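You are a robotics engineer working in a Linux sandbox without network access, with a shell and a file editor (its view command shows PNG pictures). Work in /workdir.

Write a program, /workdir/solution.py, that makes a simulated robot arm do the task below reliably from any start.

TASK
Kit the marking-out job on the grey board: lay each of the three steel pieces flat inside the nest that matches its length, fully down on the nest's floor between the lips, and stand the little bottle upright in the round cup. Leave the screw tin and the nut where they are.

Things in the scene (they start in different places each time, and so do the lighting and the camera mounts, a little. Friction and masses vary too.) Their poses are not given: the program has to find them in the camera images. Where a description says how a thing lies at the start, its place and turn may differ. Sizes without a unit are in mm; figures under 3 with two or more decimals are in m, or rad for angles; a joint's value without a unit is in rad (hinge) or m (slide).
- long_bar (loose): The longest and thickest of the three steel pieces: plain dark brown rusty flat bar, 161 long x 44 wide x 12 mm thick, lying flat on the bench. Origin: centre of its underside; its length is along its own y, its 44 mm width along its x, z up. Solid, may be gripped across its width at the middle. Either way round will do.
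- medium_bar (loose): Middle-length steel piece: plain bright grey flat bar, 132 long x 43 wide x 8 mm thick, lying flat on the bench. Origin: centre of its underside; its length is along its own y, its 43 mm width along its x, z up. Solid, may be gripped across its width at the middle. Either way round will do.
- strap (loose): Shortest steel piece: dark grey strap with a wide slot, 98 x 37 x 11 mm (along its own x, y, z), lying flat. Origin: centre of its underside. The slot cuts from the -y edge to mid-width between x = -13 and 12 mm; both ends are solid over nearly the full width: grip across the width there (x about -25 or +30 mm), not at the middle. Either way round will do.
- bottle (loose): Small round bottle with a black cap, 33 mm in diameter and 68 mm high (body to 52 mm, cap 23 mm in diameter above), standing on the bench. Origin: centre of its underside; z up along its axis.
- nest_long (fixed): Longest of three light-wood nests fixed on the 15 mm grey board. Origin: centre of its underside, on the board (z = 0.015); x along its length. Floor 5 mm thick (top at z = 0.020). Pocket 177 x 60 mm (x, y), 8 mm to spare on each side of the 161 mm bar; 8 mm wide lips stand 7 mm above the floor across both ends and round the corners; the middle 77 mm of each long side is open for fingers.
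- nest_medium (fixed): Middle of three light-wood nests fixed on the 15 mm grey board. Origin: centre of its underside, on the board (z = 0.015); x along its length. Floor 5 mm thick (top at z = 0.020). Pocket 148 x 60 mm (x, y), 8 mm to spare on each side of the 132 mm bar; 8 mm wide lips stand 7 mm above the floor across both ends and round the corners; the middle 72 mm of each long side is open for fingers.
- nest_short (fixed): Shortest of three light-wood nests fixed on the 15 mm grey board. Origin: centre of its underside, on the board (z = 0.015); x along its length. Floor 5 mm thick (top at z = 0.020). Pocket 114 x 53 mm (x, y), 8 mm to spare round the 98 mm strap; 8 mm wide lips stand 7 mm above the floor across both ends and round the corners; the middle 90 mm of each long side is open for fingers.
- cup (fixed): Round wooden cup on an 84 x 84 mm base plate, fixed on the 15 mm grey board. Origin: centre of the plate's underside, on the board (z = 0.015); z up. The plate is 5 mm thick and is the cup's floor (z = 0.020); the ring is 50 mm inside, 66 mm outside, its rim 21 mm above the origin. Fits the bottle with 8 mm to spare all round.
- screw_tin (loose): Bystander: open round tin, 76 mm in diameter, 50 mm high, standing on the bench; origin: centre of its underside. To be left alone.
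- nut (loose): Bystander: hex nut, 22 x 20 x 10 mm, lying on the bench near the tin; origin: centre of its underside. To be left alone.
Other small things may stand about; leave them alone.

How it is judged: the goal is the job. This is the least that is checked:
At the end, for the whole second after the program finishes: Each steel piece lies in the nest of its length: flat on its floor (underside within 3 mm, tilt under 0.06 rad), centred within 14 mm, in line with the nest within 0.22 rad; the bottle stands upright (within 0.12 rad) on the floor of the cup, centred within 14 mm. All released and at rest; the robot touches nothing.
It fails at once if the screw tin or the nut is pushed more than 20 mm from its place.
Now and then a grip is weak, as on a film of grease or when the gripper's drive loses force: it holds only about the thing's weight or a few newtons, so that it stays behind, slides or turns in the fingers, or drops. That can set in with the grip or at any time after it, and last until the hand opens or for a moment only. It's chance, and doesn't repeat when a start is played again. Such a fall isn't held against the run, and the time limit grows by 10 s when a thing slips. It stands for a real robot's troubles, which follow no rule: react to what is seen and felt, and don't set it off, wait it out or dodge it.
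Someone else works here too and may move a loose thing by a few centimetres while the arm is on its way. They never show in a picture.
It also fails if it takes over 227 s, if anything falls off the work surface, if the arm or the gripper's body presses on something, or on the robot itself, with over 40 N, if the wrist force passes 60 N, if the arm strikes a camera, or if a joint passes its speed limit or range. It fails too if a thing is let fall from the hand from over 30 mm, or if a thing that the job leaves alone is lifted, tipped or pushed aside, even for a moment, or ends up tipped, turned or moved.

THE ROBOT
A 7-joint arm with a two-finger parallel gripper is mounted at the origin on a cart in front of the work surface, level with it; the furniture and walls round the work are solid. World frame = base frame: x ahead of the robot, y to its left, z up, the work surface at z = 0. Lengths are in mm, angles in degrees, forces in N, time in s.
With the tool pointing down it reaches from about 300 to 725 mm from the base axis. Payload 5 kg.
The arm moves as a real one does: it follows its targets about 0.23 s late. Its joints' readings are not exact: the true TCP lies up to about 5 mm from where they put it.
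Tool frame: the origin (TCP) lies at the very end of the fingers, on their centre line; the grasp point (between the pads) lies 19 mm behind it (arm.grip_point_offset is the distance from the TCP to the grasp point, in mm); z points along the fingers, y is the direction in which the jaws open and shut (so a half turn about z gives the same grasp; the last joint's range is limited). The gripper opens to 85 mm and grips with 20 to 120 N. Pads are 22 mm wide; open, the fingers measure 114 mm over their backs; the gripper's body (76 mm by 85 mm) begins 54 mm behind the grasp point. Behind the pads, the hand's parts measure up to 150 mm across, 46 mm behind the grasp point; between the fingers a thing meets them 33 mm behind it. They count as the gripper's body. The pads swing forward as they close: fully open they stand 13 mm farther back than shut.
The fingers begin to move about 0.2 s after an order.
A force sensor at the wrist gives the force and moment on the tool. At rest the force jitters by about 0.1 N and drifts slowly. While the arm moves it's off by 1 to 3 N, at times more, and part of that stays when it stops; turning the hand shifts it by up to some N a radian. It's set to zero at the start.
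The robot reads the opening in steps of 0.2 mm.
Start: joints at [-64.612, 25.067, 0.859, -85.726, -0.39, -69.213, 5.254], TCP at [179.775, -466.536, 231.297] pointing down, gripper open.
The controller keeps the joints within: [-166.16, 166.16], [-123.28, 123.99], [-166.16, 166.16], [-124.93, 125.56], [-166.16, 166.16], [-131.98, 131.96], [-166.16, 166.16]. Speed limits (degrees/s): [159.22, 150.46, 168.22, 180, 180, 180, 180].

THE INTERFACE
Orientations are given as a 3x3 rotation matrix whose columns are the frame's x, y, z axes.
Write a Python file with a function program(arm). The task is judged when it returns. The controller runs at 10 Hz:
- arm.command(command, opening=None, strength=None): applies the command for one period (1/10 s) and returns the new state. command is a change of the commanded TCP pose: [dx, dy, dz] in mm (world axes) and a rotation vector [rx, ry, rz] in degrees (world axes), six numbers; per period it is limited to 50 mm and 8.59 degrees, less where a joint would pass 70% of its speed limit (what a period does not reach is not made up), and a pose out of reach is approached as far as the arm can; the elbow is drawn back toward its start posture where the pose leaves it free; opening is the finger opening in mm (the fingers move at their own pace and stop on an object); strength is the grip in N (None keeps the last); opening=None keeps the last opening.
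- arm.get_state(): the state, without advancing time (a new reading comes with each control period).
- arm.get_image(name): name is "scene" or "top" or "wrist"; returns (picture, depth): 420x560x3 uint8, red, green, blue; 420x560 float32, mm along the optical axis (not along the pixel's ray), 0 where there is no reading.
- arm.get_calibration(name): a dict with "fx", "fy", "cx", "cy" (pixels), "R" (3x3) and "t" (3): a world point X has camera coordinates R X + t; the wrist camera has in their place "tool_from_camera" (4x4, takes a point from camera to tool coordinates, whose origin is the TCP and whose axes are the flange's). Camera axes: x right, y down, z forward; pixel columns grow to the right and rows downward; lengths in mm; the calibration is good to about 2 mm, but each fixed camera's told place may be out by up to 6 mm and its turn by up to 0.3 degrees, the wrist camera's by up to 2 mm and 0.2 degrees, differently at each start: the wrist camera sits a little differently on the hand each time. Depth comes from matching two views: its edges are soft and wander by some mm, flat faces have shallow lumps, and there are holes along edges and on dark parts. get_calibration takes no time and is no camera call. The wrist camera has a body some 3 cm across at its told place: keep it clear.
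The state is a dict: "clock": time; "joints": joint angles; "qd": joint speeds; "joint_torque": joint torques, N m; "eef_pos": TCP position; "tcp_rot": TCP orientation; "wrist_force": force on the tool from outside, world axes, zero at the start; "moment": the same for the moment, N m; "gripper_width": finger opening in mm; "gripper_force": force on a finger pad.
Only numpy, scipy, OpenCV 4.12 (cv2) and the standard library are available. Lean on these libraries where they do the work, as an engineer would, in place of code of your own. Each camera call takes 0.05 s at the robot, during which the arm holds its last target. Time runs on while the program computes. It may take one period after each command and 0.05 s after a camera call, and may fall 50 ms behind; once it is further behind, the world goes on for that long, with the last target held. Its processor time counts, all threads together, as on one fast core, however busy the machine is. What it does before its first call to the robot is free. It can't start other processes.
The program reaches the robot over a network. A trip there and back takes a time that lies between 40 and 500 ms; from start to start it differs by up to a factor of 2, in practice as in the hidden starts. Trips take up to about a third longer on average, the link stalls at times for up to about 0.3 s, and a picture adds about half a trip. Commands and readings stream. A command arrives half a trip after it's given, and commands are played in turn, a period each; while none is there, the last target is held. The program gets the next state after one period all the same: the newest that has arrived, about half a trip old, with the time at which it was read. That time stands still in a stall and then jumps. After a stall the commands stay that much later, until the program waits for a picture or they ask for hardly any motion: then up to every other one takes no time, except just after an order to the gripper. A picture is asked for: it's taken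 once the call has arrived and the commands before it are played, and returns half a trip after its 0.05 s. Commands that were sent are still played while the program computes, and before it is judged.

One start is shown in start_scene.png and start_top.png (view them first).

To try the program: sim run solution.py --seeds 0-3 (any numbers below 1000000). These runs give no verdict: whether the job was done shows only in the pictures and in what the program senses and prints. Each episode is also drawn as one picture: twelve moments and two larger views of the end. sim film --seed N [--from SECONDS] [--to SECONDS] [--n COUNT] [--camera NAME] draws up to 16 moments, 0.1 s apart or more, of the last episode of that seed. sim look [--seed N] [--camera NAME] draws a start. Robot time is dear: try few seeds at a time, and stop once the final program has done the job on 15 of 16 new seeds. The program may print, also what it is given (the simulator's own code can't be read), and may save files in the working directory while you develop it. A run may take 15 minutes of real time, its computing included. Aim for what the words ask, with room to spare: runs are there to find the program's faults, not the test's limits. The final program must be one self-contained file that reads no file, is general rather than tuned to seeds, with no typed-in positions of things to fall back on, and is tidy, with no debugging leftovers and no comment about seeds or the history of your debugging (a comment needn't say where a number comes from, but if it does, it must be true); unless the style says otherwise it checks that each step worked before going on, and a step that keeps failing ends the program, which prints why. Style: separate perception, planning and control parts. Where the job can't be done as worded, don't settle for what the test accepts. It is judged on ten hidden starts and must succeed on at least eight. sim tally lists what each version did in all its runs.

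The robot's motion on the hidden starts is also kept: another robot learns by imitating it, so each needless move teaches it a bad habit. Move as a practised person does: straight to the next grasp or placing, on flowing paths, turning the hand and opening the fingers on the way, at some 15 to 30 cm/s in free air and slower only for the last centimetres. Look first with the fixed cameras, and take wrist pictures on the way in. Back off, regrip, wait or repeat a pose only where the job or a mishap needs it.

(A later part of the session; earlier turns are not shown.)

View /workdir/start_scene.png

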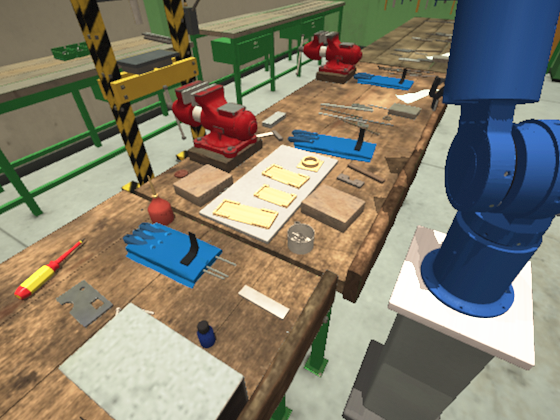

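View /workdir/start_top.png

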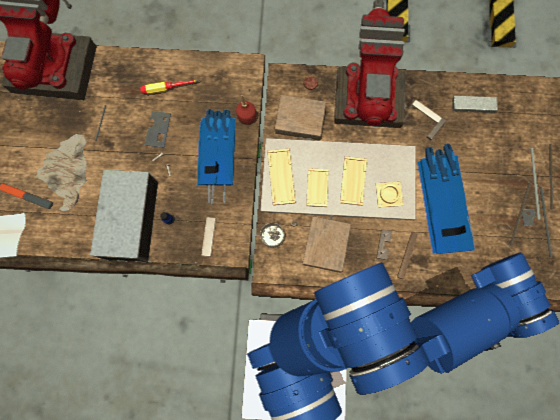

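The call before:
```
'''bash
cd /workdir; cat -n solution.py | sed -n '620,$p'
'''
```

```text
   620	            k, cell = np.nonzero(aside < 30)
   621	            np.minimum.at(gaps, k, np.hypot(aside[k, cell], np.maximum(points[k, 2] - z[rim][cell], 0)))
   622	        return gaps
   623	
   624	    def lowest_safe(self, hands, points, gap):
   625	        """For each hand pose, the least TCP height that keeps these tool points a gap clear."""
   626	        wide = cv2.dilate(self.z, np.ones((15, 15), np.uint8))
   627	        heights = []
   628	        for hand in hands:
   629	            world = apply(hand_matrix(hand), points)
   630	            heights.append(hand[2] + np.max(wide[self.GRID.index(world)] + gap - world[:, 2]))
   631	        return np.array(heights)
   632	
   633	
   634	def part_points(part):
   635	    """Points that outline a part in its own frame."""
   636	    if part.round:
   637	        turn = np.radians(np.arange(0, 360, 45))
   638	        ring = part.width / 2 * np.column_stack([np.cos(turn), np.sin(turn)])
   639	        return np.array([[*xy, z] for xy in ring for z in (0, part.height / 2, part.height)])
   640	    return np.array(list(product(np.linspace(-0.5, 0.5, 17) * part.length,
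   641	                                 np.linspace(-0.5, 0.5, 3) * part.width, (0, part.height))))
   642	
   643	
   644	class HandShape:
   645	    """Fingers, links, body and camera as points in the tool frame, each with the room it needs."""
   646	
   647	    def __init__(self, camera):
   648	        self.camera = camera
   649	
   650	    def spheres(self, opening, closing_to=None):
   651	        inner, tip, knuckle = opening / 2, -pad_setback(opening), 52 + 0.27 * opening
   652	        rows = [(inner + 1, tip, PAD_HALF, 2), (inner + 8, tip, PAD_HALF, 3),
   653	                (inner + 11, tip - 22, PAD_HALF, 3), (inner + 15, tip - 35, 13, 4),
   654	                (inner + 24, tip - 42, 14, 5), (inner + 34, tip - 47, 14, 5),
   655	                (knuckle, -66, 15, 6), (knuckle + 4, -88, 18, 6), (43, -73, 38, 6), (14, -73, 38, 6),
   656	                (50, -190, 50, 10), (17, -190, 50, 10)]
   657	        if closing_to is not None:
   658	            rows += [(gap / 2 + 1, -pad_setback(gap), PAD_HALF, 2)
   659	                     for gap in np.arange(closing_to + 4, opening, 8)]
   660	        spheres = [(x * half, side * y, z, room) for y, z, half, room in rows
   661	                   for side in (-1, 1) for x in np.linspace(-1, 1, 5)]
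   662	        spheres += [(*(self.camera + shift), 24) for shift in np.vstack([np.eye(3), -np.eye(3)]) * 12]
   663	        spheres = np.array(spheres)
   664	        return spheres[:, :3], spheres[:, 3]
   665	
   666	
   667	@dataclass
   668	class Grip:
   669	    hand: np.ndarray        # hand pose at the grip
   670	    opening: float          # finger opening on the way in
   671	    held: np.ndarray        # the part's pose in the tool frame
   672	
   673	
   674	def cheapest(options, extra_cost):
   675	    """The option with the least total of its own cost and extra_cost, and that extra cost."""
   676	    best = (np.inf, None, np.inf)
   677	    for cost, option in sorted(options, key=lambda item: item[0]):
   678	        if cost >= best[0]:
   679	            break
   680	        extra = extra_cost(option)
   681	        if cost + extra < best[0]:
   682	            best = (cost + extra, option, extra)
   683	    return best[1:]
   684	
   685	
   686	class Planner:
   687	    NO_ROOM = 100.0             # cost of a pose that would touch something
   688	    OPENINGS = ((24, 0), (16, 3), (10, 8))      # (opening beyond the part's width, cost)
   689	    PICK_HOVER, PLACE_HOVER, OVERVIEW = 92.0, 58.0, 200.0
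   690	    CRUISE_HEIGHT = 82.0
   691	    SET_DOWN_GAP = 0.3
   692	    JAM_SLOPE = 33.0            # a piece that slopes less than this slides freely on its low end
   693	    RELEASE = 14.0              # extra opening that lets a part go
   694	    CRUISE, RISE, SINK, CREEP, TURN = 240.0, 170.0, 120.0, 40.0, 65.0   # mm/s, and degrees/s
   695	
   696	    def __init__(self, terrain, camera):
   697	        self.terrain, self.shape = terrain, HandShape(camera)
   698	
   699	    @staticmethod
   700	    def reachable(hand):
   701	        """Whether the arm holds this pose with its elbow and wrist well inside their ranges."""
   702	        pointing = hand_matrix(hand)[:3, 2]
   703	        wrist = hand[:3] - WRIST_TO_TCP * pointing - [0, 0, SHOULDER_HEIGHT]
   704	        span = np.linalg.norm(wrist)
   705	        if not 0.48 < span / (UPPER_ARM + FOREARM) < 0.985:
   706	            return False
   707	        droop = np.arccos((span ** 2 + FOREARM ** 2 - UPPER_ARM ** 2) / (2 * span * FOREARM))
   708	        forearm = pose(yaw=bearing(wrist), pitch=np.degrees(np.arcsin(wrist[2] / span) - droop))[:3, 0]
   709	        bend = np.degrees(np.arccos(forearm @ pointing))
   710	        return 18 < bend < 120 and abs(hand[3] - bearing(hand)) < 140 and abs(hand[4]) < 62
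   711	
   712	    def crowding(self, hand, opening, width, ignore_below=-np.inf):
   713	        """Cost of the room that the hand lacks here as its fingers move between opening and width."""
   714	        points, room = self.shape.spheres(opening, width)
   715	        T = hand_matrix(hand)
   716	        world = apply(T, points)
   717	        share = np.min(self.terrain.gaps(world, max(world[:, 2].min() - 0.5, ignore_below)) / room)
   718	        return 30 * max(0.0, 1 - share) + self.NO_ROOM * (share < 0.5)
   719	
   720	    def holds(self, part, T, yaw_now):
   721	        """(cost, pose of the part in the tool frame) of each way to hold the part."""
   722	        if part.round and tilt(T) < 5:
   723	            for turn in range(-180, 180, 15):
   724	                grip = pose((0, 0, part.tip_height), yaw_now + turn - bearing(T[:, 0]), 0, 180)
   725	                yield 0, inv(grip)
   726	        elif part.round:
   727	            for slant, flip in product((0, 15, 30, 45, 60), (0, 180)):
   728	                grip = pose((0, 0, 36), 0, slant) @ pose((0, 0, -9), flip, 0, 180)
   729	                yield 0.2 * abs(slant - tilt(T) / 2), inv(grip)
   730	        else:
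   731	            stances = (0, part.tip_height), (8, part.tip_height), (15, part.tip_height), (0, part.height - 4)
   732	            for (along, cost), (lean, tips), flip in product(part.grips, stances, (0, 180)):
   733	                tcp = tips + PAD_HALF * np.sin(np.radians(lean)) - pad_setback(part.width)
   734	                cost += 0.8 * lean + 14 * (tips > part.tip_height)
   735	                yield cost, inv(pose(yaw=flip) @ pose((along, 0, tcp), 0, lean, 180))
   736	
   737	    def grip(self, part, T, nest, now, rough=False):
   738	        """The best grip on a part that also lets it be set down in its nest. With a rough pose,
   739	        only what stands tall counts."""
   740	        ignore_below = 60.0 if rough else apply(T, part_points(part))[:, 2].min() + 3
   741	        options = []
   742	        for cost, held in self.holds(part, T, now[3]):
   743	            hand = hand_vector(T @ inv(held))
   744	            if self.reachable(hand):
   745	                cost += 0.12 * abs(hand[3] - now[3]) + 0.06 * abs(hand[3] - bearing(hand))
   746	                options += [(cost + tight, (hand, part.width + spare, held))
   747	                            for spare, tight in self.OPENINGS]
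   748	
   749	        def crowding(option):
   750	            hand, opening, held = option
   751	            cost = self.crowding(hand, opening, part.width, ignore_below)
   752	            return cost if cost >= self.NO_ROOM and not rough else cost + self.set_down(part, held, nest, hand)[1]
   753	
   754	        option, cost = cheapest(options, crowding)
   755	        return Grip(*option) if cost < self.NO_ROOM or (rough and option) else None
   756	
   757	    def set_down(self, part, held, nest, now):
   758	        """The hand pose that puts a held part in its nest, and the cost of the room it lacks."""
   759	        options = []
   760	        for turn in range(0, 360, 15 if part.round else 180):
   761	            hand = hand_vector(nest @ pose((0, 0, self.SET_DOWN_GAP), turn) @ inv(held))
   762	            if self.reachable(hand):
   763	                options.append((0.06 * abs(hand[3] - now[3]) + 0.03 * abs(hand[3] - bearing(hand)), hand))
   764	        lips = nest[2, 3] + 25      # the grips themselves keep the fingers off the lips and the ring
   765	        return cheapest(options, lambda hand: self.crowding(hand, part.width + self.RELEASE, None, lips))
   766	
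   767	    def lay_down(self, part, held, planned, nest, now):
   768	        """Hand poses that put a steel piece down as it now sits in the fingers. One that has turned
   769	        there is landed on its low end and swung down about it. One that hangs steeply would jam,
   770	        so it is first drawn over the nest's lip, which turns it back."""
   771	        planned = planned @ pose(yaw=180 * (planned[0, 0] < 0))
   772	        turned = np.degrees(Rotation.from_matrix(held[:3, :3] @ planned[:3, :3].T).as_rotvec()[1])
   773	        pads = np.array([0, 0, -4.0])
   774	        level = pose(pads, pitch=turned) @ pose(-pads) @ held
   775	        hand, _ = self.set_down(part, level, nest, now)
   776	        if hand is None:
   777	            raise GiveUp(f"the nest of the {part.name} is out of reach")
   778	        hand[2] = max(hand[2], nest[2, 3] + 1.5 + PAD_HALF * np.sin(np.radians(abs(hand[4]))))
   779	        slope, low_end = abs(turned), -np.sign(turned)
   780	        if slope < 4:
   781	            return [hand]
   782	        axes, gripped = (hand_matrix(hand) @ level)[:3, :3], apply(inv(level), pads)
   783	
   784	        def sloping(angle, along, height):
   785	            """The hand pose with the piece at this slope and its low end at this place in the nest."""
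   786	            piece = pose((low_end * along, 0, height), pitch=-low_end * angle)
   787	            shift = apply(piece, gripped - [low_end * part.length / 2, 0, 0]) - gripped
   788	            return hand + [*axes @ shift, 0, 0, 0]
   789	
   790	        hands = []
   791	        if slope > self.JAM_SLOPE + 5:
   792	            lip, hook = -part.pocket[0] / 2, 3.5
   793	            hands = [sloping(angle, lip + hook / np.tan(np.radians(angle)) + 8 * (k == 0), LIP_HEIGHT - hook)
   794	                     for k, angle in enumerate([slope, *np.linspace(slope, self.JAM_SLOPE, 7)])]
   795	            slope = self.JAM_SLOPE
   796	            hands.append(sloping(slope, part.length / 2, LIP_HEIGHT - hook))
   797	        return hands + [sloping(angle, part.length / 2, 1) for angle in np.linspace(slope, min(slope, 8), 4)]
   798	
   799	    def turn_over(self, T, nest, now):
   800	        """For a lying bottle that cannot be stood up from where it is: a grip from straight above,
   801	        and a level place and direction to lay it in from which it can."""
   802	        z = self.terrain.z[::5, ::5]
   803	        xy = Terrain.GRID.xy[::5, ::5]
   804	        level = cv2.dilate(z, disc(5)) - cv2.erode(z, disc(5)) < 4
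   805	        level &= (z < BOARD_TOP + PLATE) & (np.abs(np.linalg.norm(xy, axis=-1) - 500) < 80)
   806	        spots = np.column_stack([xy[level], z[level] + BOTTLE.width / 2])
   807	        spots = spots[np.argsort(np.linalg.norm(spots - T[:3, 3], axis=1))][::15][:8]
   808	        options = []
   809	        for flip in 0, 180:
   810	            held = inv(pose((0, 0, 30), 0, 90) @ pose((0, 0, -10), flip, 0, 180))
   811	            hand = hand_vector(T @ inv(held))
   812	            if self.reachable(hand):
   813	                options += [(0.1 * abs(hand[3] - now[3]) + tight, Grip(hand, BOTTLE.width + spare, held))
   814	                            for spare, tight in self.OPENINGS]
   815	        grip, cost = cheapest(options, lambda option: self.crowding(option.hand, option.opening, BOTTLE.width))
   816	        if cost < self.NO_ROOM:
   817	            for spot, side in product(spots, (90, -90)):
   818	                lying = pose(spot, bearing(spot) + side, -90) @ pose((0, 0, -BOTTLE.height / 2))
   819	                hand = hand_vector(lying @ inv(grip.held)) + [0, 0, 1, 0, 0, 0]
   820	                if self.reachable(hand) and self.grip(BOTTLE, lying, nest, hand):
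   821	                    return grip, hand, lying
   822	        return None
   823	
   824	    def way_out(self, part, T, grip):
   825	        """The shortest level shift that brings a gripped part out from under anything above it."""
   826	        outline = apply(T, part_points(part))
   827	        if part.round or self.terrain.gaps(outline, outline[:, 2].max() + 4).min() > 3:
   828	            return None
   829	        for distance, turn in product(range(10, 90, 10), range(0, 360, 30)):
   830	            shift = pose(yaw=turn)[:3, 0] * distance + [0, 0, 3]
   831	            if (self.terrain.gaps(outline + shift, T[2, 3] + 4).min() > 7
   832	                    and self.crowding(grip.hand + [*shift, 0, 0, 0], part.width, None) == 0):
   833	                return shift
   834	        return None
   835	
   836	    def envelope(self, opening, part=None, held=None, swing=False):
   837	        """Tool points of the hand and its load; with swing, also of where a load that is held
   838	        off its middle would hang if it turned in the fingers."""
   839	        points = [self.shape.spheres(opening)[0]]
   840	        if part is not None:
   841	            points.append(apply(held, part_points(part)))
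   842	            if swing and not part.round and abs(held[0, 3]) > 20:
   843	                points.append([(x, y, 60) for x in (0, held[0, 3]) for y in (-15, 15)])
   844	        return np.vstack(points)
   845	
   846	    def hover(self, hand, envelope, height, back=15.0):
   847	        """A safe pose above this one from which the wrist camera sees what lies under it."""
   848	        above = np.r_[apply(hand_matrix(hand), np.array([-back, 0, -height])), hand[3:]]
   849	        above[2] = max(above[2], self.terrain.lowest_safe([above], envelope, 20)[0])
   850	        return above
   851	
   852	    def overview(self, place):
   853	        """A high pose from which the wrist camera sees a wide patch round this place."""
   854	        radius = np.clip(np.linalg.norm(place[:2]) + 15, 380, 650)
   855	        hand = np.array([*unit(place[:2]) * radius, 0, bearing(place), 0, 0])
   856	        return self.hover(hand, self.envelope(85), self.OVERVIEW, 0)
   857	
   858	    def route(self, start, goal, envelope):
   859	        """(pose, speed) waypoints: straight up if the hand is low, then straight across in the
   860	        lowest arch that clears everything."""
   861	        share = np.linspace(0, 1, 3 + int(np.linalg.norm((goal - start)[:4]) / 15))
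   862	        hands = start + share[:, None] * (goal - start)
   863	        hands[:, :2] *= np.maximum(1, 330 / np.linalg.norm(hands[:, :2], axis=1))[:, None]
< truncated lines 245-298 >
...opening = self.state["gripper_width"]
   918	        self.last_held_at = None
   919	        self.load_width, self.force_in_air = None, self.state["wrist_force"]
   920	
   921	    def tool(self):
   922	        return pose_from_axes(self.state["eef_pos"], *self.state["tcp_rot"][:, [0, 2]].T)
   923	
   924	    def step(self, hand):
   925	        turn = hand_matrix(hand)[:3, :3] @ hand_matrix(self.target)[:3, :3].T
   926	        change = np.r_[hand[:3] - self.target[:3], Rotation.from_matrix(turn).as_rotvec(degrees=True)]
   927	        self.state = self.arm.command(change, opening=min(self.opening, 85), strength=self.GRIP)
   928	        self.target = hand
   929	        if (self.load_width and self.state["gripper_force"] > 1
   930	                and self.state["gripper_width"] > self.load_width - self.WIDTH_TOLERANCE):
   931	            self.last_held_at = self.state["eef_pos"].copy()
   932	
   933	    def hold(self, periods):
   934	        for _ in range(periods):
   935	            self.step(self.target)
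   936	
   937	    def load_lost(self):
   938	        return self.load_width is not None and self.state["gripper_width"] < self.EMPTY
   939	
   940	    def dropped(self):
   941	        self.load_width = None
   942	        return Dropped(self.last_held_at)
   943	
   944	    def push(self):
   945	        return np.linalg.norm(self.state["wrist_force"] - self.force_in_air)
   946	
   947	    def move(self, waypoints, opening=None):
   948	        """Follow the waypoints; stop if the load is lost, and draw back from anything touched.
   949	        A new opening is ordered once the fingers are well on their way."""
   950	        path = Planner.trajectory(self.target, waypoints, self.PERIOD)
   951	        start = self.state["eef_pos"].copy()
   952	        for k, hand in enumerate(path):
   953	            if opening is not None and k == min(5, len(path) // 3):
   954	                self.opening = opening
   955	            self.step(hand)
   956	            if self.push() > self.BUMP and np.linalg.norm(self.state["eef_pos"] - start) > 3:
   957	                for earlier in path[k::-2][1:7]:
   958	                    self.step(earlier)
   959	                self.hold(self.SETTLE)
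   960	                raise Bumped("the hand touched something on its way")
   961	            if self.load_lost():
   962	                ahead = path[min(k + 1, len(path) - 1)] - hand
   963	                for share in 0.6, 0.25:
   964	                    self.step(self.target + share * ahead)
   965	                raise self.dropped()
   966	
   967	    def close(self):
   968	        """Close the fingers and return their width. The pads swing forward as they close, so the
   969	        hand eases up meanwhile, lest they press the part onto the bench."""
   970	        self.hold(self.CATCH_UP)
   971	        self.opening, before = 0, self.state["gripper_width"]
   972	        for k in range(30):
   973	            last = self.state
   974	            self.step(self.target + [0, 0, 0.45 * (k < 3), 0, 0, 0])
   975	            width = self.state["gripper_width"]
   976	            still = self.state["clock"] > last["clock"] and abs(width - last["gripper_width"]) < 0.5
   977	            if width < before - 2 and (still or self.state["gripper_force"] > 0.7 * self.GRIP):
   978	                break
   979	        return width
   980	
   981	    def let_go(self, opening):
   982	        """Open the fingers, and give them the time to do it."""
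   983	        self.hold(self.CATCH_UP)
   984	        self.load_width, self.opening = None, opening
   985	        self.hold(self.SETTLE)
   986	
   987	    def look(self, settle=True):
   988	        """A wrist picture from the target pose."""
   989	        self.hold(self.SETTLE * settle)
   990	        for _ in range(2):
   991	            picture, depth = self.arm.get_image("wrist")
   992	            self.state = self.arm.get_state()
   993	            reached = hand_vector(self.tool())
   994	            if np.abs(reached - self.target).max() < 4:
   995	                break
   996	            self.hold(self.SETTLE)
   997	        else:
   998	            self.target = reached       # the arm could not go all the way: carry on from where it is
   999	        if self.push() < self.BUMP / 2:
  1000	            self.force_in_air = self.state["wrist_force"]
  1001	        return WristView(picture, depth, self.wrist_camera, self.tool())
  1002	
  1003	    def survey(self):
  1004	        tcp = self.state["eef_pos"]
  1005	        shots = [(*self.arm.get_image(name), self.arm.get_calibration(name)) for name in ("top", "scene")]
  1006	        return [FixedView(*shot, tcp) for shot in shots]
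  1007	
  1008	
  1009	class Job:
  1010	    """Takes each part to its nest, and tries again after a mishap."""
  1011	
  1012	    ATTEMPTS = 5
  1013	    SWEEP = (460, (-44, -22, 0, 22, 44)), (630, (30, 5, -25))    # (radius, bearings) of a full search
  1014	    NEAR, WIDE = 75.0, 240.0    # search radius in a close view and in an overview
  1015	
  1016	    def __init__(self, arm):
  1017	        self.robot = Robot(arm)
  1018	        views = self.robot.survey()
  1019	        self.board, self.nests = survey_board(views[0])
  1020	        self.guesses = survey_parts(views, self.board)
  1021	        self.terrain = Terrain(views, self.board)
  1022	        self.planner = Planner(self.terrain, self.robot.wrist_camera["tool_from_camera"][:3, 3])
  1023	        self.lost = {}          # where to start looking for parts that have gone astray
  1024	        if BOTTLE in self.guesses:
  1025	            self.terrain.put(BOTTLE, self.guesses[BOTTLE])
  1026	
  1027	    def run(self):
  1028	        left, failures = list(PARTS), dict.fromkeys(PARTS, 0)
  1029	        postponed = dict.fromkeys(PARTS, 0)
  1030	        while left:
  1031	            part = min(left, key=lambda p: (postponed[p], failures[p] == 0, self.rank(p)))
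  1032	            try:
  1033	                self.kit(part)
  1034	                left.remove(part)
  1035	                print(f"{part.name}: in place")
  1036	            except StepFailed as failure:
  1037	                print(f"{part.name}: {failure}")
  1038	                failures[part] += 1
  1039	                postponed[part] += isinstance(failure, Blocked)
  1040	                if failures[part] == self.ATTEMPTS:
  1041	                    raise GiveUp(f"the {part.name} failed {self.ATTEMPTS} times: {failure}") from failure
  1042	        self.robot.move([(self.robot.target + [0, 0, 70, 0, 0, 0], Planner.RISE)])
  1043	
  1044	    def rank(self, part):
  1045	        """The nearest first, but the bottle late, since in its cup it would stand in the way."""
  1046	        if part not in self.guesses:
  1047	            return np.inf
  1048	        return np.linalg.norm(self.guesses[part][:2, 3] - self.robot.target[:2]) + 1000 * part.round
  1049	
  1050	    def kit(self, part):
  1051	        found = self.approach(part)
  1052	        if not is_seated(part, found, self.nests[part]):
  1053	            grip = self.planner.grip(part, found, self.nests[part], self.robot.target)
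  1054	            try:
  1055	                if grip is None:
  1056	                    self.make_grippable(part, found)
  1057	                self.pick(part, grip)
  1058	                self.place(part, grip, self.planner.way_out(part, found, grip))
  1059	            except Dropped as drop:
  1060	                if part.round or np.linalg.norm(drop.where[:2] - grip.hand[:2]) > 30:
  1061	                    self.lost[part] = drop.where
  1062	                raise
  1063	        self.terrain.put(part, self.nests[part])
  1064	
  1065	    def look_from(self, hand, opening):
  1066	        """Go to this pose with empty fingers, take a picture and bring the map up to date."""
  1067	        envelope = self.planner.envelope(opening)
  1068	        self.robot.move(self.planner.route(self.robot.target, hand, envelope), opening)
  1069	        view = self.robot.look()
  1070	        self.terrain.add(view)
  1071	        return view
  1072	
  1073	    def approach(self, part):
  1074	        """Bring the hand over a part, ready to grip it, and return the part's exact pose."""
  1075	        if part in self.lost or part not in self.guesses:
  1076	            self.guesses[part] = self.search(part)
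  1077	        guess, planner = self.guesses[part], self.planner
  1078	        self.terrain.remove(part, guess, 12)
  1079	        grip = planner.grip(part, guess, self.nests[part], self.robot.target, rough=True)
  1080	        if grip is None:
  1081	            view = self.look_from(planner.overview(guess[:3, 3]), 85)
  1082	        else:
  1083	            hover = planner.hover(grip.hand, planner.envelope(grip.opening), Planner.PICK_HOVER)
  1084	            view = self.look_from(hover, grip.opening)
  1085	        found = locate_part(view, part, guess, self.NEAR)
  1086	        if found is None:
  1087	            self.lost[part] = guess[:3, 3]
  1088	            raise StepFailed("it is not where it was expected")
  1089	        self.guesses[part] = found
  1090	        self.terrain.remove(part, found)
  1091	        return found
  1092	
  1093	    def search(self, part):
  1094	        """Rough pose of a missing part: look where it was last known, then with the fixed
  1095	        cameras, then all along the bench."""
  1096	        def overlook(place):
  1097	            view = self.look_from(self.planner.overview(place), 85)
  1098	            return locate_part(view, part, pose(place), self.WIDE)
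  1099	
  1100	        found = overlook(self.lost.pop(part)) if part in self.lost else None
  1101	        if found is None:
  1102	            seen = survey_parts(self.robot.survey(), self.board).get(part)
  1103	            places = [pose(yaw=angle)[:3, 0] * radius for radius, angles in self.SWEEP for angle in angles]
  1104	            for place in places if seen is None else [seen[:3, 3]] + places:
  1105	                found = overlook(place)
  1106	                if found is not None:
  1107	                    break
  1108	            else:
  1109	                raise GiveUp(f"the {part.name} is nowhere to be seen")
  1110	        return found
  1111	
  1112	    def pick(self, part, grip):
  1113	        robot, planner = self.robot, self.planner
  1114	        robot.opening = grip.opening
  1115	        robot.move(planner.descent(robot.target, grip.hand, planner.envelope(grip.opening)))
  1116	        width = robot.close()
  1117	        if abs(width - part.width) > robot.WIDTH_TOLERANCE:
  1118	            robot.let_go(grip.opening)
  1119	            self.terrain.put(part, self.guesses[part])
  1120	            raise StepFailed(f"the fingers closed to {width:.0f} mm")
  1121	        robot.load_width, robot.last_held_at = width, grip.hand[:3]
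  1122	
  1123	    def place(self, part, grip, way_out):
  1124	        """Carry the part to its nest, set it down, let go and check that it lies right."""
  1125	        robot, planner, held = self.robot, self.planner, grip.held
  1126	        lead = [] if way_out is None else [(robot.target + [0, 0, 3, 0, 0, 0], 15),
  1127	                                           (robot.target + [*way_out, 0, 0, 0], 80)]
  1128	        for _ in range(self.ATTEMPTS):
  1129	            try:
  1130	                envelope = planner.envelope(part.width, part, held, swing=True)
  1131	                hand, _ = planner.set_down(part, grip.held, self.nests[part], robot.target)
  1132	                hover = planner.hover(hand, envelope, Planner.PLACE_HOVER)
  1133	                robot.move(lead + planner.route(lead[-1][0] if lead else robot.target, hover, envelope))
  1134	                view = robot.look()
  1135	                held = None if robot.load_lost() else locate_between_fingers(view, part, grip.held)
  1136	                if held is None and (robot.load_lost() or robot.state["gripper_force"] < 1):
  1137	                    raise robot.dropped()
  1138	                if held is None or (part.round and is_unmoved(held, grip.held)):
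  1139	                    held = grip.held
  1140	                self.lower(part, held, grip.held, view)
  1141	                break
  1142	            except Bumped as bump:
  1143	                print(f"{part.name}: {bump}")
  1144	                lead = []
  1145	        else:
  1146	            raise GiveUp(f"the {part.name} could not be set down")
  1147	
  1148	        robot.let_go(part.width + Planner.RELEASE)
  1149	        view = robot.look(settle=False)
  1150	        self.guesses[part] = self.nests[part]
  1151	        rest = locate_between_fingers(view, part, grip.held)
  1152	        if rest is None or not is_seated(part, view.tool @ rest, self.nests[part]):
  1153	            self.terrain.put(part, self.nests[part])
  1154	            raise StepFailed("it could not be seen to lie right in its nest")
  1155	
  1156	    def lower(self, part, held, planned, view):
  1157	        robot, planner = self.robot, self.planner
  1158	        nest = locate_nest(view, part, self.nests[part])
  1159	        if nest is None:
  1160	            raise GiveUp(f"the nest of the {part.name} is not where it was seen")
  1161	        self.nests[part] = nest
  1162	        if part.round:
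  1163	            hand, _ = planner.set_down(part, held, nest, robot.target)
  1164	            hands = [planner.set_down(part, planned, nest, robot.target)[0] if hand is None else hand]
  1165	        else:
  1166	            hands = planner.lay_down(part, held, planned, nest, robot.target)
  1167	        robot.move(planner.descent(robot.target, hands[0], planner.envelope(part.width, part, held))
  1168	                   + [(hand, 1.5 * Planner.CREEP) for hand in hands[1:]])
  1169	
  1170	    def make_grippable(self, part, found):
  1171	        """Lay a fallen bottle so that it can be stood up. Ends the attempt either way."""
  1172	        robot, planner = self.robot, self.planner
  1173	        plan = part.round and tilt(found) > 70 and planner.turn_over(found, self.nests[part], robot.target)
  1174	        if not plan:
  1175	            self.terrain.put(part, found)
  1176	            raise Blocked("there is no room to grip it")
  1177	        grip, hand, lying = plan
  1178	        self.pick(part, grip)
  1179	        envelope = planner.envelope(part.width, part, grip.held)
  1180	        robot.move(planner.route(robot.target, hand + [0, 0, 10, 0, 0, 0], envelope) + [(hand, Planner.CREEP / 2)])
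  1181	        robot.let_go(part.width + Planner.RELEASE)
  1182	        self.guesses[part] = lying
  1183	        self.terrain.put(part, lying)
  1184	        raise StepFailed("it had to be turned before it can be stood up")
  1185	
  1186	
  1187	def program(arm):
  1188	    try:
  1189	        Job(arm).run()
  1190	    except (GiveUp, StepFailed) as reason:
  1191	        print(f"Stopped: {reason}")
```

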